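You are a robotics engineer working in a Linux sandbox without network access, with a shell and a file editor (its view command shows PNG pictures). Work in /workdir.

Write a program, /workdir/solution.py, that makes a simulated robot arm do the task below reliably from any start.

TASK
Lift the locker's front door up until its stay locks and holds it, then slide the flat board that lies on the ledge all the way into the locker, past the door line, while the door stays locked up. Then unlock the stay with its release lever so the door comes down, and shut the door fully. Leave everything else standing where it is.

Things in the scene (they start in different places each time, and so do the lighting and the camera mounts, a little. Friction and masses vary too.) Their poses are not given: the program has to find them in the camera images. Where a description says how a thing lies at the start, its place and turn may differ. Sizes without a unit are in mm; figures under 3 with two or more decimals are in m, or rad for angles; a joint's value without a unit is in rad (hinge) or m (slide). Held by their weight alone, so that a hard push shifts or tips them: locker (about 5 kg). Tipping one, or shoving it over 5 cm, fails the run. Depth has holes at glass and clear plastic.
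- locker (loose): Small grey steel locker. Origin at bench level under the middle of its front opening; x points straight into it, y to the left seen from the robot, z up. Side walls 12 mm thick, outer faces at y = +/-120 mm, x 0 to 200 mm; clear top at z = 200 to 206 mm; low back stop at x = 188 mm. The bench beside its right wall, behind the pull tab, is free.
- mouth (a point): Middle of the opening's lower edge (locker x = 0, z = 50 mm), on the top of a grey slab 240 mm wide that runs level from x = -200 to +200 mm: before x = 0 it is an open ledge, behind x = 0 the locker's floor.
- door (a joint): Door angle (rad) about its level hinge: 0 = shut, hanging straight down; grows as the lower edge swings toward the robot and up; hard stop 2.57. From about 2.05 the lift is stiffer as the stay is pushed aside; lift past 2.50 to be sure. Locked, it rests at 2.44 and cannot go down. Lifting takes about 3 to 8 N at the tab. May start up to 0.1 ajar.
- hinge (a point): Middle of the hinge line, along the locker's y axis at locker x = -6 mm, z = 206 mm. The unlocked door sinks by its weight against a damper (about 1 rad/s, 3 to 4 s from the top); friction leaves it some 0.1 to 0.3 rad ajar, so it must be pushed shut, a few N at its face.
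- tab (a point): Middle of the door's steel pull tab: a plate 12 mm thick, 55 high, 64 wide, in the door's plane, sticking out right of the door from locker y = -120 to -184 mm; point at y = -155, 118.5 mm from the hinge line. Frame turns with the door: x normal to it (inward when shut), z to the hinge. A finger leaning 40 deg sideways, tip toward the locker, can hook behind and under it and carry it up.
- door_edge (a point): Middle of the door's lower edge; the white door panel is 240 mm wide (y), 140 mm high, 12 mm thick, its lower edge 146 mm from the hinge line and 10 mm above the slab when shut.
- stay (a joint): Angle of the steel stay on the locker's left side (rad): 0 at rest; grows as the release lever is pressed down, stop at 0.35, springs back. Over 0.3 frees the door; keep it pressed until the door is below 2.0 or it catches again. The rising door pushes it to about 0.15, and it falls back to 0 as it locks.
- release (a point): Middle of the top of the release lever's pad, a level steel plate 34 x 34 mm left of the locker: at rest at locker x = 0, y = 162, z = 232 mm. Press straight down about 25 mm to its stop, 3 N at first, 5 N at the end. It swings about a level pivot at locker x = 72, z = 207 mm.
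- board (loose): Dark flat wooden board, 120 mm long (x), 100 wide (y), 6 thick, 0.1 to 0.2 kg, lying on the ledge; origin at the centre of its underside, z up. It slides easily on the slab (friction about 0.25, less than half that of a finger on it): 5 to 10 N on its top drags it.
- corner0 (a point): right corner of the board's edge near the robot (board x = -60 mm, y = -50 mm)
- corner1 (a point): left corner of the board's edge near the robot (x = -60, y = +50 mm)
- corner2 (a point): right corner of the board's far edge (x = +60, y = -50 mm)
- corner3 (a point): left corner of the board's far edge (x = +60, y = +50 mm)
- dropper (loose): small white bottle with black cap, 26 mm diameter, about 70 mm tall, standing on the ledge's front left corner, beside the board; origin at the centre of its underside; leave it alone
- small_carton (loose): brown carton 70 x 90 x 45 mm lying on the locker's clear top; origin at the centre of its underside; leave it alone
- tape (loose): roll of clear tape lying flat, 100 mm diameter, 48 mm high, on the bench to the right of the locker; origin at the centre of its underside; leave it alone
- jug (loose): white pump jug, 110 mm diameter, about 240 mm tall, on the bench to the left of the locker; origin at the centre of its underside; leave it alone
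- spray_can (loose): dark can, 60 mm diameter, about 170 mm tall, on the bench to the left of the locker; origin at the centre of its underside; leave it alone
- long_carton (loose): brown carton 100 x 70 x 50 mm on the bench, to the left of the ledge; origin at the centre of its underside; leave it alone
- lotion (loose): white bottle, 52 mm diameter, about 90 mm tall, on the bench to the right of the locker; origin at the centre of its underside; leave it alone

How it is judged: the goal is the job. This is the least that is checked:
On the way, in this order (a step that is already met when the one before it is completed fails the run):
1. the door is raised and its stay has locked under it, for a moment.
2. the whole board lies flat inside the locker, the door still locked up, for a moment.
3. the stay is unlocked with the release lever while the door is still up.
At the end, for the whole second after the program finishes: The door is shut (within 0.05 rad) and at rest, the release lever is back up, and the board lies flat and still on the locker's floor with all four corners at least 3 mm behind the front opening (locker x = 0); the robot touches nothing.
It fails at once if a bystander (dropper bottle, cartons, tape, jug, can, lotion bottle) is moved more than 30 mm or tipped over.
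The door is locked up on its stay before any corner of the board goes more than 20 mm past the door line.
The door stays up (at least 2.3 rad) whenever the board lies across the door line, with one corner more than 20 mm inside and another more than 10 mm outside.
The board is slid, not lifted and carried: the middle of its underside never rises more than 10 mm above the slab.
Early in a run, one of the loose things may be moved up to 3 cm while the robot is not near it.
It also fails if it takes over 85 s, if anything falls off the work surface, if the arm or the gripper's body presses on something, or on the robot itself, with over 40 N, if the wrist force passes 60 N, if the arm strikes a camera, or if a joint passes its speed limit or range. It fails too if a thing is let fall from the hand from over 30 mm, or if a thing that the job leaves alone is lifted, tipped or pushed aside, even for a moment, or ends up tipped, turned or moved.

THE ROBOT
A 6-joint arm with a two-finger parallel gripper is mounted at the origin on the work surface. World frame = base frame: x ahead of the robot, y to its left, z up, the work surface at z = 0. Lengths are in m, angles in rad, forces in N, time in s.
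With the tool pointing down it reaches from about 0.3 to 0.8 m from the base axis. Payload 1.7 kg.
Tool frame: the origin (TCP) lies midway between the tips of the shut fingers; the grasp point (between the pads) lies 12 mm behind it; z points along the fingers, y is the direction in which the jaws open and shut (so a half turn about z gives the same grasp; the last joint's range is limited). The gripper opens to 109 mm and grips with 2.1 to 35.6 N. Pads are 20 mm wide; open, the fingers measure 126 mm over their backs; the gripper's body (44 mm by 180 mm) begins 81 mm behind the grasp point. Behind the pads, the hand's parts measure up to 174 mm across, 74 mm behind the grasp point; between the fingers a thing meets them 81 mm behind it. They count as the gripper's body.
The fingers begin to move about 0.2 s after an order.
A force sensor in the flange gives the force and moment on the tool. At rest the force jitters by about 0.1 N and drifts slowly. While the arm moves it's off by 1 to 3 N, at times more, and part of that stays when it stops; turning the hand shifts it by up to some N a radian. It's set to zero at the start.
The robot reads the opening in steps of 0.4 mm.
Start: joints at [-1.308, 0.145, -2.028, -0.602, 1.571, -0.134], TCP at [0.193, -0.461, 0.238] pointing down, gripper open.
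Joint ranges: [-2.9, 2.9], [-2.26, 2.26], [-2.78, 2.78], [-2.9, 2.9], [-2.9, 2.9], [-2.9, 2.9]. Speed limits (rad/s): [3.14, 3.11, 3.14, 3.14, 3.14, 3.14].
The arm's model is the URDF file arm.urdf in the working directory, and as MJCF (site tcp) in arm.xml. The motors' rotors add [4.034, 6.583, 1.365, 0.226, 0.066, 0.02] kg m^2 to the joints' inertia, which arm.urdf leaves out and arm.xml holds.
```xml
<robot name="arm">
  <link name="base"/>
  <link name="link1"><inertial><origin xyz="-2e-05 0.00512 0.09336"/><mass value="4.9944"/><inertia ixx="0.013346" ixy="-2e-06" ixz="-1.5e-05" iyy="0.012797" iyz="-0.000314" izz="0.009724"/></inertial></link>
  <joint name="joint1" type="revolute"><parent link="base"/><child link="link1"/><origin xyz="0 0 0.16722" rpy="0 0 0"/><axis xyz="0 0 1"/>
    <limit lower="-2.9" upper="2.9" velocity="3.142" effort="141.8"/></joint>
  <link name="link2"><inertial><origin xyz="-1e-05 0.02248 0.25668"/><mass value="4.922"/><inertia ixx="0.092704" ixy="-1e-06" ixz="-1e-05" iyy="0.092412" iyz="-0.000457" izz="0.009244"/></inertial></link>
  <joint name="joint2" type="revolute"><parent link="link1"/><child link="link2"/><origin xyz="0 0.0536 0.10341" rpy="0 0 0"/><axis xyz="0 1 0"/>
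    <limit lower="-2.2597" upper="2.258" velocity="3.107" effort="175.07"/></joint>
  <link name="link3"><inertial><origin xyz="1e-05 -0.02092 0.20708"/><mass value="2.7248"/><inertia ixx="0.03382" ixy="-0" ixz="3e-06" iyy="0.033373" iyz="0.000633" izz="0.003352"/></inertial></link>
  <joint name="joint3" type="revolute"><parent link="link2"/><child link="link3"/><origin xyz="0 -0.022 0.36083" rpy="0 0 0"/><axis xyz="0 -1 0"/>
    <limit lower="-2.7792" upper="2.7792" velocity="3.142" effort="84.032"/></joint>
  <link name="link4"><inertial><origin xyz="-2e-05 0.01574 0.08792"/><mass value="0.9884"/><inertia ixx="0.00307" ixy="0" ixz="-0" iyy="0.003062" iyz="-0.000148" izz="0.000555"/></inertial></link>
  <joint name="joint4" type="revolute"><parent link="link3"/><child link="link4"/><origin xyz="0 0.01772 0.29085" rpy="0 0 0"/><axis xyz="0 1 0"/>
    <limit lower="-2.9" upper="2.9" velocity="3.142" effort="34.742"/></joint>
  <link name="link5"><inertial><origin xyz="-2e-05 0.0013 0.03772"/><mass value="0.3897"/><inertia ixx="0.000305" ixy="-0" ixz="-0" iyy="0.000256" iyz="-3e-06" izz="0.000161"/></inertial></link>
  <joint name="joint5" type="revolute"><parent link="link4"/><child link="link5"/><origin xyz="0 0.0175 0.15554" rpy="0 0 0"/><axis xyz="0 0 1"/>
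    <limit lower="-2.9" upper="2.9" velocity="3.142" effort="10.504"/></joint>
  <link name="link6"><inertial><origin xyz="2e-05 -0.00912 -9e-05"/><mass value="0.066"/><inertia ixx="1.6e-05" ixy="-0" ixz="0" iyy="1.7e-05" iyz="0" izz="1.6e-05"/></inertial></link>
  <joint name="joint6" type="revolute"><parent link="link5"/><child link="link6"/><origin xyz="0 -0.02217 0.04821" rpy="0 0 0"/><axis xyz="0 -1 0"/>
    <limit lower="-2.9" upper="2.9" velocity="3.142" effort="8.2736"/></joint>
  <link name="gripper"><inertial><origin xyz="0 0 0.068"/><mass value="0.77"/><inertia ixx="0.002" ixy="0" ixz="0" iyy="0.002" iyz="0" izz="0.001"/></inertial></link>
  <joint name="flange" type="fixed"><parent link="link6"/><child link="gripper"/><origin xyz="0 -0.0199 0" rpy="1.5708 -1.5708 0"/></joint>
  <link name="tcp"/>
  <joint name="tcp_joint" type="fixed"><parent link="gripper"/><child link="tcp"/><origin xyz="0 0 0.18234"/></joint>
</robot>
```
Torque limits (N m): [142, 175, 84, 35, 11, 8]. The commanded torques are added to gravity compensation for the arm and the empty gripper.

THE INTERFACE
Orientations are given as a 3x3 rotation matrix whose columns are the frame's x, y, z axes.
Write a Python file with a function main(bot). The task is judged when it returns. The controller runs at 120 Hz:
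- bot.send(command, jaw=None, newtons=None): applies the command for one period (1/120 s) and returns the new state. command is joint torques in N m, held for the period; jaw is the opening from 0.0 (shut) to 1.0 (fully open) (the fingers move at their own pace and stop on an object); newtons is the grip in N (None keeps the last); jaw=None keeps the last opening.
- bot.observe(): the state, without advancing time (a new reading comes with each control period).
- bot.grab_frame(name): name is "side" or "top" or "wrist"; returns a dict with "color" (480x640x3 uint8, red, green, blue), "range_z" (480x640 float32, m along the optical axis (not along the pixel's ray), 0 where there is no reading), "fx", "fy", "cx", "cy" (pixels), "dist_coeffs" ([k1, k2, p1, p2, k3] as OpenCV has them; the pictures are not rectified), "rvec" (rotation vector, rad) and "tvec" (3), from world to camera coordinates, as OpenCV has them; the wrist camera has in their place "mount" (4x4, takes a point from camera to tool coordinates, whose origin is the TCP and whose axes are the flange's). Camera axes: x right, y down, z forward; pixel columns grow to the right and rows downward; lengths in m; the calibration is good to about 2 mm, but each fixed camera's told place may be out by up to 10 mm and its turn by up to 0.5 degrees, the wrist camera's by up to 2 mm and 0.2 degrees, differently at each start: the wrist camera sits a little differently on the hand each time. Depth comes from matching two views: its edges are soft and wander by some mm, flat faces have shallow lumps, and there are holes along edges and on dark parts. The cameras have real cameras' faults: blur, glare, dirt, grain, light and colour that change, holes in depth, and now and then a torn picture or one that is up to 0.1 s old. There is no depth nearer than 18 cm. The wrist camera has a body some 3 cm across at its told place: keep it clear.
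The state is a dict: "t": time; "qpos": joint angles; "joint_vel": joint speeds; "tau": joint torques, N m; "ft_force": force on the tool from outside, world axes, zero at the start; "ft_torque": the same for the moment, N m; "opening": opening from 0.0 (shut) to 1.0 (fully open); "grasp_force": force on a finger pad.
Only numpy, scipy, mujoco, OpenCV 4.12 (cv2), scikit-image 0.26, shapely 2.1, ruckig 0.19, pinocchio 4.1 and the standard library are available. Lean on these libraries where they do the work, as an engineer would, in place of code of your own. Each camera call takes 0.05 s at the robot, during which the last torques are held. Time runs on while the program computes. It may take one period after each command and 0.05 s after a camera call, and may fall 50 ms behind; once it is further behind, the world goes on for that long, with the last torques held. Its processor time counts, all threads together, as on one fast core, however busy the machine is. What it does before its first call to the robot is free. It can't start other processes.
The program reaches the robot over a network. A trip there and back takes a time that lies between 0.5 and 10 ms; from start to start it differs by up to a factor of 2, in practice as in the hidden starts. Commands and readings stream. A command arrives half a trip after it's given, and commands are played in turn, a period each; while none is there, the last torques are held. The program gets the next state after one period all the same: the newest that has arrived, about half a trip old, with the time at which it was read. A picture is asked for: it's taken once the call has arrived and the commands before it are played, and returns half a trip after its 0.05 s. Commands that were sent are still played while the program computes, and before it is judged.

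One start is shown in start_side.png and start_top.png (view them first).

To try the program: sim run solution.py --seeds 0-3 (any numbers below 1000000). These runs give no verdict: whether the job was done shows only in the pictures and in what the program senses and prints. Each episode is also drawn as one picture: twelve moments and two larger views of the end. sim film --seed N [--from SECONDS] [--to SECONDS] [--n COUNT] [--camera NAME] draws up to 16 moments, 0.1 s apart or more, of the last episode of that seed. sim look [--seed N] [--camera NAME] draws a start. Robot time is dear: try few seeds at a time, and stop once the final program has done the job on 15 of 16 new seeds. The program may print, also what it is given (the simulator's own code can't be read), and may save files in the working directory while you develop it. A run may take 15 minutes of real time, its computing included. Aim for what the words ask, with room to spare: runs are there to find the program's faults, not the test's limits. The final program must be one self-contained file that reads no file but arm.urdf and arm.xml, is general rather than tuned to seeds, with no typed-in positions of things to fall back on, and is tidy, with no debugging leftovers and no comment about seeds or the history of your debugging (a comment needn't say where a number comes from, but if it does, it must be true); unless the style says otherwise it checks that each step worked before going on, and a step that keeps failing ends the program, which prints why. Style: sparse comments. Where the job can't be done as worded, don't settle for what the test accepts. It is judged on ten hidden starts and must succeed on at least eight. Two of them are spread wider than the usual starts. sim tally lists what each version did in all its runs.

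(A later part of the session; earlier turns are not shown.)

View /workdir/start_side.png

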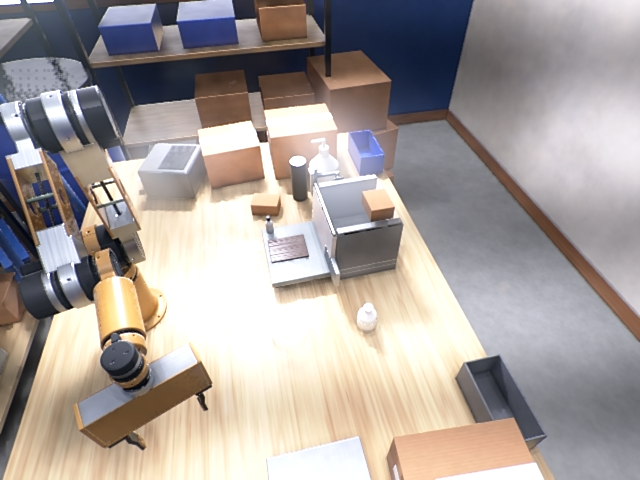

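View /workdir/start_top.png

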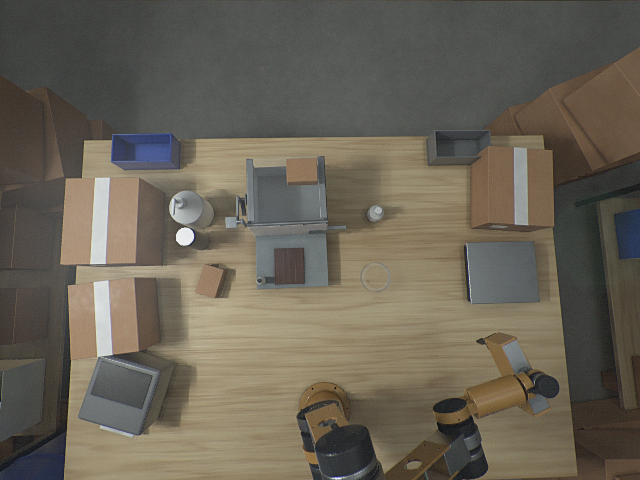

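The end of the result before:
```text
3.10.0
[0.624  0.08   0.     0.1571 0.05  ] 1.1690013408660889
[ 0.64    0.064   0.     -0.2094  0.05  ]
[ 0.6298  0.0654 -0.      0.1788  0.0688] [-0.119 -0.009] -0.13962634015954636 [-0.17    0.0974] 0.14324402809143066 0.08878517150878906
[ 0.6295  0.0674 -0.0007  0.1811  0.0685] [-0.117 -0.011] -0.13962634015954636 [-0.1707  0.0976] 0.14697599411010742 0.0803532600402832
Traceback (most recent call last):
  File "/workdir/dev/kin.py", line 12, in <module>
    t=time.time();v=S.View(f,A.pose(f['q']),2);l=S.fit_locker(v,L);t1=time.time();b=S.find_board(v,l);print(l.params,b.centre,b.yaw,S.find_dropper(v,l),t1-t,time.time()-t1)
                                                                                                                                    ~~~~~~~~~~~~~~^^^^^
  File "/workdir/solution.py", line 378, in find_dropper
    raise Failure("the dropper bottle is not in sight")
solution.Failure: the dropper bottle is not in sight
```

```bash
cd /workdir; sed -i "s/=='wrist'\]\[:3\]/=='wrist'][:2]/" dev/kin.py; python dev/kin.py
cat > dev/dry.py <<'E'
# offline: the whole motion sequence with ideal tracking and made-up perception
import sys,time,traceback;sys.path.insert(0,'.')
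import numpy as np,solution as S
np.set_printoptions(precision=3,suppress=True,linewidth=170)
def trial(pose,bc,by,dr):
    class B:
        def observe(s):return dict(qpos=np.array([-1.308,.145,-2.028,-.602,1.571,-.134]),ft_force=np.zeros(3),t=0)
    J=S.Job(B());A=J.arm;log=[];ph=dict(n=0,b=0)
    def tick(q,v=None,a=None):
        A.q=q;A.state=dict(qpos=q,t=A.state['t']+S.DT,ft_force=np.zeros(3));log.append(q)
    A.tick=tick;A.rest=lambda:None;J.look=lambda *a,**k:A.hold(.4)
    S.search_locker=lambda v:S.Locker(*pose[:2],0,pose[2],.05)
    S.fit_locker=lambda v,g,up=False:S.Locker(*pose[:2],0,pose[2],2.44 if up else (0 if ph['n']>2 and g.door==.25 and ph.get('s') else g.door))
    def seen():
        ph['n']+=1;return [2.44,1,.25][ph['n']-1]
    J.door_seen=seen;S.find_dropper=lambda *a:dr
    def fb(*a):
        ph['b']+=1;return S.Board(np.array([bc,(.07,0),(.09,0)][ph['b']-1+(ph['b']>1)*(1-twice)]),by)
    S.find_board=fb
    sd=J.shut_door
    def shut(): ph['s']=1;sd()
    J.shut_door=shut
    dg=J.drag
    def drag(path,style):
        ph['style']=style;ph['gap']=J.clearance.least([J.drag_joints(p,style) for p in path],False)
        A.follow(A.spline([J.drag_joints(p,style) for p in path]),.06)
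    J.drag=drag
    try:J.run();r='ok'
    except S.Failure as e:r=str(e)+' '+str([(f.name,f.lineno) for f in traceback.extract_tb(e.__traceback__)[2:]])
    L=np.array(log);print(np.array(pose),np.array(bc),round(by,2),'t%.0f'%A.state['t'],ph.get('style'),round(ph.get('gap',0)*1e3),abs(L).max(0),'v%.2f'%(abs(np.diff(L,axis=0)).max()*120),r,flush=True)
rng=np.random.default_rng(int(sys.argv[1]));twice=0
for i in range(int(sys.argv[2])):
    trial((rng.uniform(.55,.72),rng.uniform(-.03,.2),rng.uniform(-.4,.4)),(rng.uniform(-.13,-.1),rng.uniform(-.035,.03)),rng.uniform(-.6,.6),np.array([-.172,.095])+rng.uniform(-.01,.01,2))
E
python dev/dry.py 0 30
```

```text
[0.624  0.08   0.     0.1571 0.05  ] 1.098099946975708
[ 0.64    0.064   0.     -0.2094  0.05  ]
[ 0.6298  0.0654 -0.      0.1788  0.0688] [-0.119 -0.009] -0.13962634015954636 [-0.17    0.0974] 0.15065407752990723 0.07698178291320801
[ 0.6295  0.0674 -0.0007  0.1811  0.0685] [-0.117 -0.011] -0.13962634015954636 [-0.1707  0.0976] 0.1371326446533203 0.0833740234375
0.15006081989423692 0.08024416469337045
[-0.01   1.131 -2.048 -2.205  1.543  2.794] 0.0251 0.0251 ('body', 'door')
[-0.091  0.826 -2.295 -1.803  1.686 -2.793] 0.0097 0.0097 ('body', 'door')
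[-0.096  1.239 -1.902 -2.27   1.834  2.8  ] 0.0123 0.0123 ('body', 'wall')
[-0.112  1.058 -2.117 -2.092  1.833  2.687] 0.0262 0.0263 ('l5', 'door')
[-0.108  1.187 -1.969 -2.219  1.866  2.764] 0.0148 0.0148 ('body', 'wall')
[-0.086  0.838 -2.292 -1.824  1.677 -2.793] 0.0099 0.0099 ('body', 'door')
[-0.072  0.911 -2.253 -1.939  1.666 -2.794] 0.0075 0.0075 ('body', 'door')
[-0.07   0.974 -2.212 -2.03   1.656  2.796] 0.025 0.0252 ('l5', 'door')
[-0.082  0.838 -2.294 -1.827  1.667 -2.793] 0.0106 0.0106 ('body', 'door')
[-0.076  1.123 -2.055 -2.187  1.748 -2.794] -0.0007 -0.0007 ('body', 'door')
[-0.115  0.979 -2.178 -1.992  1.807 -2.794] -0.0029 -0.0029 ('body', 'door')
[-0.088  1.141 -2.038 -2.202  1.77   2.799] 0.0277 0.0277 ('body', 'wall')
[ 0.658  0.032 -0.367] [-0.13   0.018] 0.5 t18 None 0 [1.308 0.844 2.602 1.814 2.481 2.221] v1.60 there is no room for a planned move [('slide_board', 603), ('travel', 463)]
[0.642 0.185 0.253] [-0.13   0.021] -0.56 t19 None 0 [1.308 1.07  2.028 0.876 2.432 2.548] v1.63 there is no room for a planned move [('slide_board', 603), ('travel', 463)]
[ 0.697  0.095 -0.16 ] [-0.117 -0.033] -0.45 t18 None 0 [1.308 0.96  2.311 1.455 2.455 2.282] v1.60 there is no room to reach under the door [('slide_board', 600), ('plan_drag', 570)]
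3.8 s: a pose is out of reach; trying again
4.4 s: a pose is out of reach; trying again
[0.655 0.058 0.398] [-0.101  0.01 ] 0.18 t5 None 0 [1.308 0.789 2.028 0.602 2.351 2.349] v2.00 a pose is out of reach [('attempt', 437), ('lift_door', 514), ('joints', 97), ('inverse_kinematics', 78)]
[0.573 0.136 0.02 ] [-0.121 -0.003] 0.47 t18 None 0 [1.308 0.778 2.376 1.019 2.436 2.512] v1.95 there is no room for a planned move [('slide_board', 603), ('travel', 463)]
[0.647 0.044 0.075] [-0.12 -0.01] 0.47 t19 None 0 [1.308 1.051 2.028 0.921 2.422 2.589] v2.00 there is no room for a planned move [('slide_board', 603), ('travel', 463)]
[0.564 0.162 0.23 ] [-0.123  0.022] -0.53 t18 None 0 [1.308 0.85  2.101 0.761 2.411 2.615] v1.99 there is no room for a planned move [('slide_board', 603), ('travel', 463)]
[ 0.627  0.153 -0.215] [-0.128 -0.009] -0.36 t19 None 0 [1.308 0.816 2.689 1.951 2.488 2.203] v1.60 there is no room for a planned move [('slide_board', 603), ('travel', 463)]
[ 0.601  0.125 -0.24 ] [-0.102 -0.011] -0.47 t18 None 0 [1.308 0.766 2.682 1.868 2.469 2.28 ] v1.60 there is no room for a planned move [('slide_board', 603), ('travel', 463)]
[ 0.625  0.19  -0.   ] [-0.117  0.005] 0.59 t18 None 0 [1.308 0.863 2.38  1.405 2.44  2.355] v1.54 there is no room for a planned move [('slide_board', 603), ('travel', 463)]
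[0.679 0.084 0.023] [-0.106 -0.008] 0.28 t19 None 0 [1.308 1.03  2.028 0.901 2.441 2.481] v1.76 there is no room for a planned move [('slide_board', 603), ('travel', 463)]
[0.57  0.138 0.342] [-0.101 -0.034] 0.44 t19 None 0 [1.308 0.973 2.028 1.002 2.376 2.697] v2.00 there is no room for a planned move [('slide_board', 603), ('travel', 463)]
[0.575 0.194 0.312] [-0.105 -0.004] -0.32 t19 None 0 [1.308 0.912 2.028 0.826 2.412 2.615] v1.82 there is no room for a planned move [('slide_board', 603), ('travel', 463)]
[ 0.595  0.094 -0.046] [-0.102 -0.032] 0.28 t18 None 0 [1.308 0.806 2.333 1.031 2.438 2.5  ] v2.00 there is no room for a planned move [('slide_board', 603), ('travel', 463)]
3.8 s: a pose is out of reach; trying again
4.4 s: a pose is out of reach; trying again
[ 0.672 -0.026  0.206] [-0.115  0.025] -0.52 t5 None 0 [1.308 0.76  2.028 0.602 2.375 2.283] v2.00 a pose is out of reach [('attempt', 437), ('lift_door', 514), ('joints', 97), ('inverse_kinematics', 78)]
3.8 s: a pose is out of reach; trying again
4.4 s: a pose is out of reach; trying again
[0.609 0.069 0.373] [-0.113 -0.018] -0.31 t5 None 0 [1.308 0.65  2.028 0.602 2.346 2.37 ] v2.00 a pose is out of reach [('attempt', 437), ('lift_door', 514), ('joints', 97), ('inverse_kinematics', 78)]
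[0.571 0.036 0.069] [-0.113  0.018] 0.07 t18 None 0 [1.308 0.85  2.033 0.826 2.393 2.659] v2.00 there is no room for a planned move [('slide_board', 603), ('travel', 463)]
3.9 s: a pose is out of reach; trying again
4.5 s: a pose is out of reach; trying again
[0.689 0.114 0.367] [-0.119  0.001] 0.11 t5 None 0 [1.308 0.775 2.028 0.602 2.395 2.216] v1.76 a pose is out of reach [('attempt', 437), ('lift_door', 514), ('joints', 97), ('inverse_kinematics', 78)]
[ 0.619  0.179 -0.366] [-0.105 -0.008] 0.4 t1 None 0 [1.308 0.145 2.028 0.602 1.571 0.134] v0.00 there is no room for a planned move [('find_locker', 507), ('travel', 463)]
[ 0.563  0.12  -0.181] [-0.109  0.026] -0.45 t18 None 0 [1.308 0.711 2.689 1.513 2.443 2.403] v1.89 there is no room for a planned move [('slide_board', 603), ('travel', 463)]
[ 0.615  0.069 -0.009] [-0.101  0.015] -0.23 t18 None 0 [1.308 0.874 2.163 0.864 2.433 2.537] v2.00 there is no room for a planned move [('slide_board', 603), ('travel', 463)]
[ 0.7    0.087 -0.125] [-0.1   -0.014] -0.38 t19 None 0 [1.308 0.986 2.218 1.322 2.439 2.326] v1.56 there is no room for a planned move [('slide_board', 603), ('travel', 463)]
3.9 s: a pose is out of reach; trying again
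4.6 s: a pose is out of reach; trying again
[0.664 0.19  0.341] [-0.108  0.021] -0.3 t5 None 0 [1.308 0.652 2.028 0.602 2.423 2.098] v1.60 a pose is out of reach [('attempt', 437), ('lift_door', 514), ('joints', 97), ('inverse_kinematics', 78)]
[ 0.671  0.008 -0.084] [-0.103  0.001] 0.09 t19 None 0 [1.308 1.003 2.028 0.879 2.44  2.496] v2.00 there is no room for a planned move [('slide_board', 603), ('travel', 463)]
3.8 s: a pose is out of reach; trying again
4.5 s: a pose is out of reach; trying again
[ 0.639 -0.01   0.386] [-0.113 -0.035] 0.33 t5 None 0 [1.308 0.859 2.028 0.602 2.315 2.43 ] v2.00 a pose is out of reach [('attempt', 437), ('lift_door', 514), ('joints', 97), ('inverse_kinematics', 78)]
[0.604 0.013 0.138] [-0.124  0.003] 0.12 t19 None 0 [1.308 1.049 2.028 1.077 2.382 2.688] v2.00 there is no room for a planned move [('slide_board', 603), ('travel', 463)]
[ 0.635  0.141 -0.258] [-0.118 -0.031] 0.27 t1 None 0 [1.308 0.145 2.028 0.602 1.571 0.134] v0.00 there is no room for a planned move [('find_locker', 507), ('travel', 463)]
3.8 s: a pose is out of reach; trying again
4.5 s: a pose is out of reach; trying again
[0.698 0.079 0.33 ] [-0.107  0.024] -0.45 t5 None 0 [1.308 0.799 2.028 0.602 2.392 2.223] v1.83 a pose is out of reach [('attempt', 437), ('lift_door', 514), ('joints', 97), ('inverse_kinematics', 78)]
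[ 0.698  0.116 -0.003] [-0.125  0.009] -0.22 t19 None 0 [1.308 1.04  2.05  1.095 2.443 2.4  ] v1.51 there is no room for a planned move [('slide_board', 603), ('travel', 463)]
[ 0.636  0.152 -0.326] [-0.113 -0.022] 0.37 t1 None 0 [1.308 0.145 2.028 0.602 1.571 0.134] v0.00 there is no room for a planned move [('find_locker', 507), ('travel', 463)]
/workdir/solution.py:227: RuntimeWarning: divide by zero encountered in scalar divide
  top = min(speed / stretch, 1 / np.abs(curve(s, 1) / JOINT_SPEED).max())
```

```bash
cd /workdir; mkdir -p dev/top; cat > dev/probe2.py <<'E'
import pickle,time
def main(bot):
    pickle.dump(bot.grab_frame('top'),open(f'dev/top/{time.time():.3f}.pkl','wb'))
E
sim run dev/probe2.py --seeds 100-119 | tail -2; cat > dev/v.py <<'E'
import sys,pickle,glob,cv2;sys.path.insert(0,'.')
import numpy as np,solution as S
np.set_printoptions(precision=3,suppress=True)
ims=[]
for n in sorted(glob.glob('dev/top/*')):
    f=pickle.load(open(n,'rb'));v=S.View(f,None,1);L=S.search_locker(v);print(L.params,S.door_angle(v,L))
    g=S.grid(160,.0025)[::-1,::-1];P=L.world(np.dstack([g,np.full(g.shape[:2],.053)]).reshape(-1,3))
    uv=cv2.projectPoints(P,f['rvec'],f['tvec'],v.K,v.distortion)[0].reshape(321,321,2).astype('f4');ims.append(cv2.remap(f['color'][...,::-1].copy(),uv,None,1)[50:270])
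cv2.imwrite('/tmp/z.png',np.vstack([np.hstack(ims[i:i+4]) for i in range(0,20,4)]))
E
python dev/v.py
```

View /tmp/z.png

```text
  peaks (forces smoothed over 0.04 s; joint_speed as a share of its limit): {'wrist_N': 0.03, 'joint_speed': 0.0}
20 run
[ 0.576  0.112  0.    -0.209  0.05 ] None
[ 0.608 -0.016  0.     0.157  0.05 ] 0.02867299154341575
[ 0.64   0.064  0.    -0.105  0.05 ] 0.1100037885022944
[ 0.632 -0.032  0.     0.052  0.05 ] 0.13079216618257178
[ 0.584  0.128  0.    -0.157  0.05 ] -0.0011444394810471775
[ 0.6   -0.064  0.     0.     0.05 ] 0.0360242539095907
[0.608 0.12  0.    0.    0.05 ] 0.08587787443261095
[ 0.6   -0.072  0.     0.105  0.05 ] 0.06110889319184505
[ 0.632 -0.08   0.    -0.052  0.05 ] 0.07064701500953474
[ 0.608  0.12   0.    -0.052  0.05 ] 0.05123448166839725
[0.6   0.016 0.    0.    0.05 ] 0.011743156793288656
[ 0.624 -0.048  0.     0.052  0.05 ] 0.1261684061552739
[ 0.608 -0.016  0.    -0.209  0.05 ] 0.05085484433619245
[ 0.608 -0.008  0.     0.105  0.05 ] 0.1307579325507478
[ 0.616 -0.024  0.     0.052  0.05 ] 0.06647644739327682
[ 0.608 -0.04   0.     0.157  0.05 ] 0.05817619453082086
[0.616 0.072 0.    0.157 0.05 ] 0.11342611435515142
[ 0.648 -0.008  0.    -0.105  0.05 ] 0.10707819036995002
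[ 0.624 -0.12   0.    -0.052  0.05 ] 0.07354755283234526
[ 0.632  0.008  0.    -0.157  0.05 ] 0.07387318599204276
```

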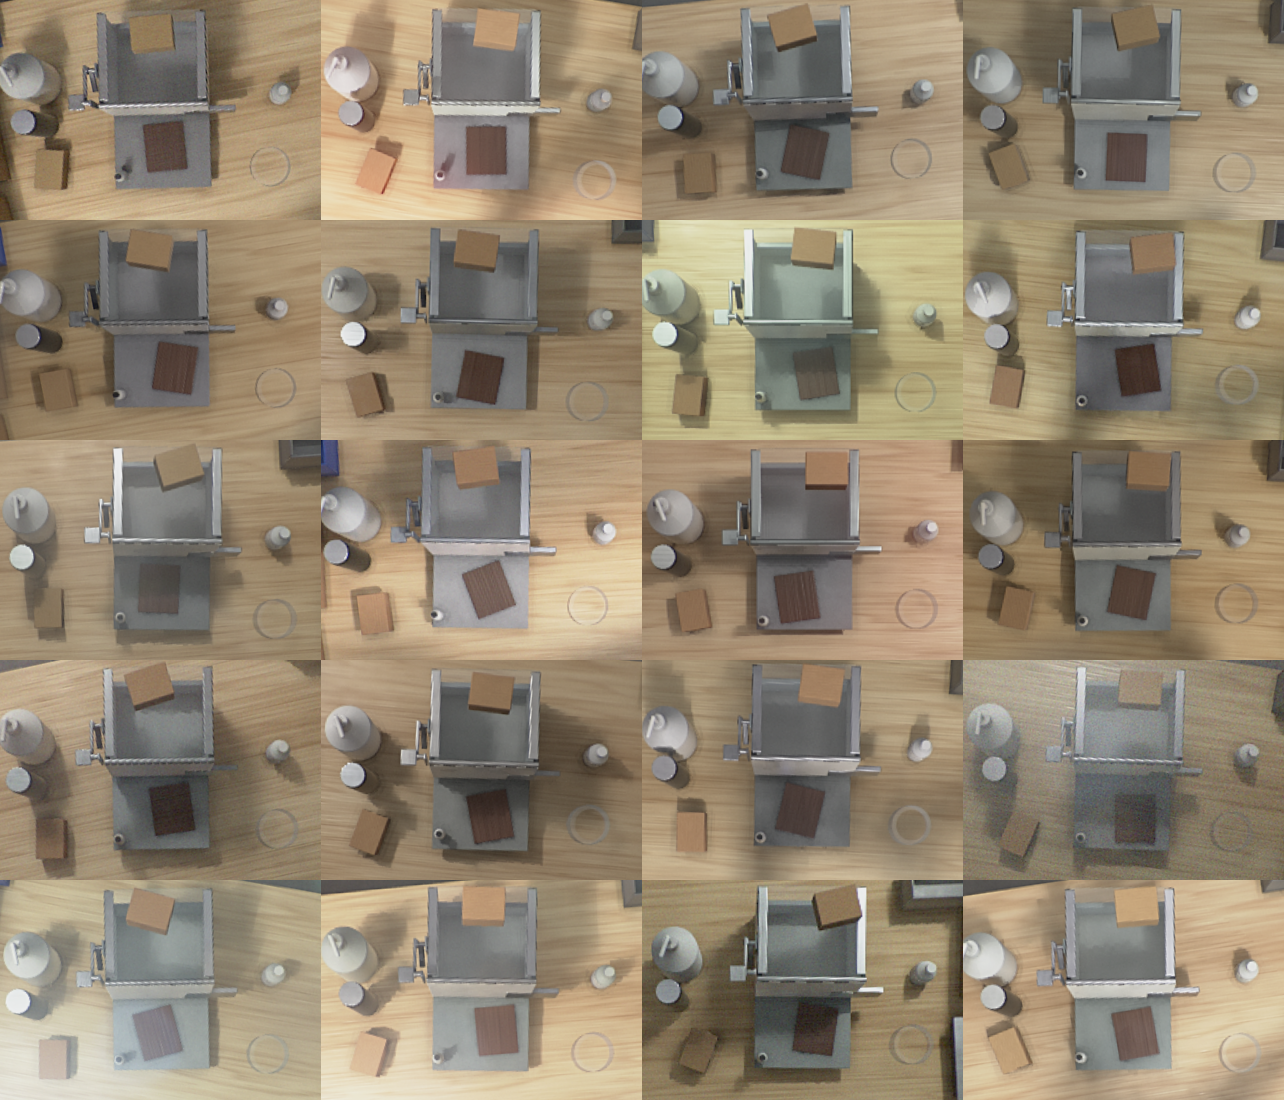

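```bash
cd /workdir; cat > dev/ed.py <<'E'
def edit(*pairs):
    s=open('/workdir/solution.py').read()
    for a,b in zip(pairs[::2],pairs[1::2]):
        if isinstance(a,tuple):
            assert s.count(a[0])==1,a; i=s.index(a[0]);j=s.index(a[1],i);s=s[:i]+b+s[j:]
        else:
            assert s.count(a)>=1,a; s=s.replace(a,b)
    open('/workdir/solution.py','w').write(s)
E
cat > /tmp/e.py <<'E'
import sys;sys.path.insert(0,'/workdir/dev');from ed import edit
edit('import CubicSpline','import PchipInterpolator',
'CubicSpline(np.r_[0, np.cumsum(steps)], knots, bc_type="natural")','PchipInterpolator(np.r_[0, np.cumsum(steps)], knots)',
'Q_MAX = np.array([2.82, 2.18, 2.72, 2.82, 2.82, 2.82])','Q_LOW = np.array([-2.82, -2.18, -2.72, -2.82, 0.3, -2.83])\nQ_HIGH = np.array([2.82, 2.18, -0.3, 2.82, 2.82, 2.83])',
'(np.abs(path) > Q_MAX).any()','not within_range(path)',
'''    c = np.clip((r * r + h * h - upper**2 - fore**2) / (2 * upper * fore), -1, 1)
    if c == 1:
        raise Failure("a pose is out of reach")
''','''    c = np.clip((r * r + h * h - upper**2 - fore**2) / (2 * upper * fore), -1, 1)
''',
'class Locker:','''def within_range(q, margin=0.0):
    """Also false for a pose out of reach, which comes out with a straight elbow."""
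    return bool(((q >= Q_LOW + margin) & (q <= Q_HIGH - margin)).all())


class Locker:''',
'''        knots = np.vstack([self.q, knots])
''','''        if not within_range(knots, -0.03):
            raise Failure("a pose is out of the arm's range")
        knots = np.vstack([self.q, knots])
''',
'''        s = np.linspace(0, curve.x[-1], 16)
''','''        if curve.x[-1] < 1e-4:
            return False
        s = np.linspace(0, curve.x[-1], 16)
''',
('def hook_pose(','class Job'),'',
'''    def hook_angle(self):''','''    def hook_pose(self, angle, back=0.0):
        """Fingers leaning past the tab's outer end, at an angle about the hinge, drawn back along themselves."""
        low = (1 + np.cos(2 * np.clip(angle, 0, np.pi / 2))) / 2
        R = rot_y(-self.hook_pitch * low) @ attitude(55 - 10 * low, 90)
        crossing = HINGE + [-TAB_RADIUS * np.sin(angle), TAB_END, -TAB_RADIUS * np.cos(angle)]
        return crossing + (HOOK_DEPTH - back) * R[:, 2], R

    def choose_hook_pitch(self):
        """Tip the hand forward just enough to reach behind a far tab."""
        for self.hook_pitch in np.arange(0, 0.7, 0.1):
            if within_range(self.locker.joints(*self.hook_pose(-0.34, 0.08)), 0.25):
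                return
        raise Failure("the tab is out of reach")

    def hook_angle(self):''',
'(*hook_pose','(*self.hook_pose','[hook_pose','[self.hook_pose','* hook_pose','* self.hook_pose',
'self.locker = self.board = None','self.locker = self.board = None\n        self.hook_pitch = 0.0',
'''        start = self.locker.door - 0.32
''','''        self.choose_hook_pitch()
        start = self.locker.door - 0.32
''','hook_pose(start, 0.09)','hook_pose(start, 0.08)',
('    def far_view','    def survey'),'''    def viewpoint(self, eye):
        """Joints that put the wrist camera at a place to the locker's front right, looking at it."""
        for heading in range(55, 100, 8):
            R = attitude(50, heading)
            q = self.locker.joints(eye - R @ CAMERA, R)
            if within_range(q, 0.2):
                return q
        raise Failure("no viewpoint is within reach")

''','self.far_view()','self.viewpoint(FAR_EYE)','self.near_view()','self.viewpoint(NEAR_EYE)',
'HOOK_DEPTH = 0.032','''CAMERA = np.array([0.0815, -0.01, -0.163])  # nominal place in the tool frame
FAR_EYE = np.array([-0.22, -0.32, 0.39])
NEAR_EYE = np.array([-0.15, -0.28, 0.34])

HOOK_DEPTH = 0.032''',
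'''        side, heading, end_tilt = style
        R = attitude(end_tilt * (contact[0] + 0.17) / (DRAG_END + 0.17), heading, 180)
''','''        side, heading, end_tilt, bulge = style
        u = (contact[0] + 0.17) / (DRAG_END + 0.17)
        R = attitude(end_tilt * u * (1 + bulge * (1 - u)), heading, 180)
''',
'(44, 47, 41, 50)):','(44, 47, 41, 50), (0.3, 0, 0.6)):',
'        side, heading, _ = style\n','        side, heading = style[:2]\n',
('        above = self.locker.joints([-0.19','        for _ in range(3):'),'''        beside = self.drag_joints(np.array([-0.18, -0.12, BOARD_TOP]), style, 0.07)
        self.travel([np.r_[self.arm.q[:5], beside[5]], beside])
''',
'for back in (0.08, 0.04, 0.01)]','for back in (0.05, 0.03, 0.01)]',
'''            if self.board.depth > 0.010:
                return
''','''            if self.board.depth > 0.010:
                return style
''',
('    def reach_lever','    def release_door'),'''    def reach_lever(self, style):
        """Back out from under the door and go round its left side."""
        knots = [self.drag_joints(np.array([-0.18, y, BOARD_TOP]), style, 0.10) for y in (0.02, 0.12)]
        beside = self.locker.joints([-0.20, 0.21, 0.23], attitude(0, 0))
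        beside[5] = knots[-1][5]
        above = [self.locker.joints(PAD + offset, self.release_attitude())
                 for offset in ([-0.16, 0.04, 0.06], [-0.02, 0.015, 0.05])]
        self.travel(knots + [beside] + above)

''',
'''        self.slide_board()
        self.reach_lever()
''','''        style = self.slide_board()
        self.reach_lever(style)
''',
)
E
python /tmp/e.py; sed -i 's/rng.uniform(.55,.72),rng.uniform(-.03,.2),rng.uniform(-.4,.4)),(rng.uniform(-.13,-.1)/rng.uniform(.555,.675),rng.uniform(-.18,.18),rng.uniform(-.32,.32)),(rng.uniform(-.125,-.085)/' dev/dry.py; python dev/dry.py 0 40
```

```text
[ 0.631 -0.083 -0.294] [-0.124  0.018] 0.5 t18 None 0 [1.308 0.888 2.195 1.006 2.44  2.485] v2.00 there is no room for a planned move [('slide_board', 627), ('travel', 469)]
[0.62  0.157 0.202] [-0.125  0.021] -0.56 t33 (1, 0, 47, 0) 12 [1.308 1.325 2.307 2.371 2.427 2.812] v1.93 there is no room for a planned move [('slide_board', 637), ('travel', 469)]
[ 0.659  0.015 -0.128] [-0.108 -0.033] -0.45 t18 None 0 [1.308 0.94  2.127 1.007 2.442 2.469] v2.00 there is no room for a planned move [('slide_board', 627), ('travel', 469)]
3.8 s: the tab is out of reach; trying again
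4.4 s: the tab is out of reach; trying again
[ 0.629 -0.042  0.318] [-0.086  0.01 ] 0.18 t5 None 0 [1.308 0.815 2.028 0.602 2.315 2.385] v2.00 the tab is out of reach [('attempt', 443), ('lift_door', 536), ('choose_hook_pitch', 498)]
[0.571 0.08  0.016] [-0.113 -0.003] 0.47 t18 None 0 [1.308 0.794 2.244 0.779 2.42  2.584] v2.00 there is no room for a planned move [('slide_board', 627), ('travel', 469)]
16.0 s: a pose is out of the arm's range; trying again
30.0 s: a pose is out of the arm's range; trying again
[ 0.624 -0.064  0.06 ] [-0.111 -0.01 ] 0.47 t44 None 0 [1.308 1.104 2.028 0.917 2.379 2.66 ] v2.00 a pose is out of the arm's range [('attempt', 443), ('lift_door', 550), ('shift', 478), ('spline', 223)]
[0.565 0.12  0.184] [-0.115  0.022] -0.53 t32 (1, 0, 47, 0.3) 12 [1.308 1.328 2.528 2.595 2.402 2.81 ] v2.00 there is no room for a planned move [('slide_board', 637), ('travel', 469)]
[ 0.609  0.107 -0.172] [-0.123 -0.009] -0.36 t18 None 0 [1.308 0.788 2.454 1.138 2.44  2.364] v1.87 there is no room for a planned move [('slide_board', 627), ('travel', 469)]
[ 0.591  0.062 -0.192] [-0.087 -0.011] -0.47 t18 None 0 [1.308 0.759 2.504 1.272 2.443 2.445] v2.00 there is no room for a planned move [('slide_board', 627), ('travel', 469)]
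[ 0.608  0.164 -0.   ] [-0.108  0.005] 0.59 t18 None 0 [1.308 0.831 2.374 1.268 2.443 2.417] v1.58 there is no room for a planned move [('slide_board', 627), ('travel', 469)]
[ 0.646 -0.001  0.019] [-0.094 -0.008] 0.28 t19 None 0 [1.308 1.05  2.028 0.945 2.418 2.599] v2.00 there is no room for a planned move [('slide_board', 627), ('travel', 469)]
[0.569 0.082 0.274] [-0.086 -0.034] 0.44 t32 (1, -6, 44, 0.3) 0 [1.308 1.282 2.525 2.518 2.363 2.806] v2.00 there is no room for a planned move [('slide_board', 637), ('travel', 469)]
[0.573 0.17  0.25 ] [-0.092 -0.004] -0.32 t24 None 0 [1.308 0.876 2.361 1.051 2.413 2.81 ] v1.93 there is no room for a planned move [('slide_board', 629), ('travel', 469)]
[ 0.587  0.014 -0.037] [-0.088 -0.032] 0.28 t31 (1, 0, 47, 0) 0 [1.308 1.326 2.489 2.56  2.413 2.801] v2.00 there is no room for a planned move [('slide_board', 637), ('travel', 469)]
3.9 s: the tab is out of reach; trying again
4.5 s: the tab is out of reach; trying again
[ 0.641 -0.174  0.165] [-0.104  0.025] -0.52 t5 None 0 [1.308 0.975 2.028 0.611 2.315 2.379] v1.85 the tab is out of reach [('attempt', 443), ('lift_door', 536), ('choose_hook_pitch', 498)]
3.8 s: the tab is out of reach; trying again
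4.4 s: the tab is out of reach; trying again
[ 0.596 -0.025  0.298] [-0.103 -0.018] -0.31 t5 None 0 [1.308 0.699 2.028 0.602 2.314 2.396] v2.00 the tab is out of reach [('attempt', 443), ('lift_door', 536), ('choose_hook_pitch', 498)]
[ 0.57  -0.076  0.055] [-0.103  0.018] 0.07 t33 (1, 0, 44, 0.3) 15 [1.308 1.271 2.545 2.479 2.348 2.806] v2.00 there is no room for a planned move [('slide_board', 637), ('travel', 469)]
3.7 s: the tab is out of reach; trying again
4.4 s: the tab is out of reach; trying again
[0.653 0.046 0.294] [-0.11   0.001] 0.11 t5 None 0 [1.308 0.708 2.028 0.602 2.374 2.241] v2.00 the tab is out of reach [('attempt', 443), ('lift_door', 536), ('choose_hook_pitch', 498)]
[ 0.604  0.148 -0.292] [-0.092 -0.008] 0.4 t18 None 0 [1.308 0.783 2.505 1.242 2.502 2.165] v1.73 there is no room for a planned move [('slide_board', 627), ('travel', 469)]
[ 0.564  0.055 -0.145] [-0.097  0.026] -0.45 t18 None 0 [1.308 0.73  2.459 1.022 2.433 2.524] v2.00 there is no room for a planned move [('slide_board', 627), ('travel', 469)]
[ 0.601 -0.025 -0.007] [-0.086  0.015] -0.23 t18 None 0 [1.308 0.934 2.028 0.899 2.399 2.647] v2.00 there is no room for a planned move [('slide_board', 627), ('travel', 469)]
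[ 0.661  0.004 -0.1  ] [-0.085 -0.014] -0.38 t19 None 0 [1.308 0.972 2.04  0.892 2.439 2.501] v2.00 there is no room for a planned move [('slide_board', 627), ('travel', 469)]
[0.635 0.165 0.272] [-0.095  0.021] -0.3 t19 None 0 [1.308 1.084 2.028 0.965 2.421 2.589] v1.71 there is no room for a planned move [('slide_board', 627), ('travel', 469)]
16.0 s: a pose is out of the arm's range; trying again
30.1 s: a pose is out of the arm's range; trying again
[ 0.641 -0.12  -0.067] [-0.089  0.001] 0.09 t44 None 0 [1.308 1.058 2.028 0.886 2.4   2.612] v2.00 a pose is out of the arm's range [('attempt', 443), ('lift_door', 550), ('shift', 478), ('spline', 223)]
[ 0.618 -0.148  0.308] [-0.102 -0.035] 0.33 t0 None 0 [1.308 0.145 2.028 0.602 1.571 0.134] v0.00 no viewpoint is within reach [('find_locker', 530), ('viewpoint', 517)]
3.8 s: the tab is out of reach; trying again
4.4 s: the tab is out of reach; trying again
[ 0.593 -0.112  0.11 ] [-0.117  0.003] 0.12 t5 None 0 [1.308 0.673 2.028 0.602 2.33  2.361] v2.00 the tab is out of reach [('attempt', 443), ('lift_door', 536), ('choose_hook_pitch', 498)]
[ 0.615  0.088 -0.207] [-0.109 -0.031] 0.27 t18 None 0 [1.308 0.792 2.453 1.155 2.441 2.357] v1.91 there is no room for a planned move [('slide_board', 627), ('travel', 469)]
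3.8 s: the tab is out of reach; trying again
4.4 s: the tab is out of reach; trying again
[ 0.66  -0.01   0.264] [-0.094  0.024] -0.45 t5 None 0 [1.308 0.77  2.028 0.602 2.36  2.277] v2.00 the tab is out of reach [('attempt', 443), ('lift_door', 536), ('choose_hook_pitch', 498)]
[ 0.659  0.048 -0.002] [-0.118  0.009] -0.22 t19 None 0 [1.308 0.992 2.028 0.818 2.436 2.522] v1.97 there is no room for a planned move [('slide_board', 627), ('travel', 469)]
[ 0.616  0.104 -0.261] [-0.102 -0.022] 0.37 t18 None 0 [1.308 0.785 2.49  1.059 2.469 2.274] v1.87 there is no room for a planned move [('slide_board', 627), ('travel', 469)]
[0.577 0.167 0.193] [-0.106  0.018] 0.12 t18 None 0 [1.308 0.855 2.144 0.759 2.423 2.577] v1.86 there is no room for a planned move [('slide_board', 627), ('travel', 469)]
[ 0.563  0.121 -0.076] [-0.112  0.03 ] 0.34 t18 None 0 [1.308 0.731 2.52  1.174 2.44  2.481] v2.00 there is no room for a planned move [('slide_board', 627), ('travel', 469)]
3.8 s: the tab is out of reach; trying again
4.4 s: the tab is out of reach; trying again
[ 0.66  -0.149  0.133] [-0.093  0.017] -0.21 t5 None 0 [1.308 0.893 2.028 0.602 2.344 2.313] v2.00 the tab is out of reach [('attempt', 443), ('lift_door', 536), ('choose_hook_pitch', 498)]
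[ 0.598 -0.03   0.027] [-0.12  -0.009] -0.6 t19 None 0 [1.308 0.972 2.028 0.972 2.389 2.671] v2.00 there is no room for a planned move [('slide_board', 627), ('travel', 469)]
[0.572 0.073 0.206] [-0.086  0.02 ] -0.09 t31 (1, -6, 44, 0.3) 0 [1.308 1.283 2.551 2.515 2.378 2.798] v2.00 there is no room for a planned move [('slide_board', 637), ('travel', 469)]
17.2 s: there is no room for a planned move; trying again
17.4 s: there is no room for a planned move; trying again
[0.615 0.091 0.265] [-0.106  0.021] 0.24 t18 None 0 [1.308 1.025 2.028 1.162 2.389 2.675] v2.00 there is no room for a planned move [('attempt', 443), ('lift_door', 534), ('travel', 469)]
16.2 s: a pose is out of the arm's range; trying again
30.3 s: a pose is out of the arm's range; trying again
[ 0.623 -0.146 -0.07 ] [-0.122 -0.004] -0.09 t44 None 0 [1.308 1.076 2.028 0.955 2.385 2.649] v2.00 a pose is out of the arm's range [('attempt', 443), ('lift_door', 550), ('shift', 478), ('spline', 223)]
[0.57  0.156 0.118] [-0.092  0.023] 0.1 t24 None 0 [1.308 0.807 2.406 1.029 2.429 2.811] v1.93 there is no room for a planned move [('slide_board', 629), ('travel', 469)]
[0.623 0.117 0.021] [-0.092  0.03 ] -0.18 t18 None 0 [1.308 0.882 2.205 1.007 2.44  2.487] v1.79 there is no room for a planned move [('slide_board', 627), ('travel', 469)]
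15.8 s: a pose is out of the arm's range; trying again
29.7 s: a pose is out of the arm's range; trying again
[ 0.645 -0.022  0.057] [-0.12   0.012] -0.26 t44 None 0 [1.308 1.069 2.028 0.811 2.404 2.598] v2.00 a pose is out of the arm's range [('attempt', 443), ('lift_door', 550), ('shift', 478), ('spline', 223)]
```

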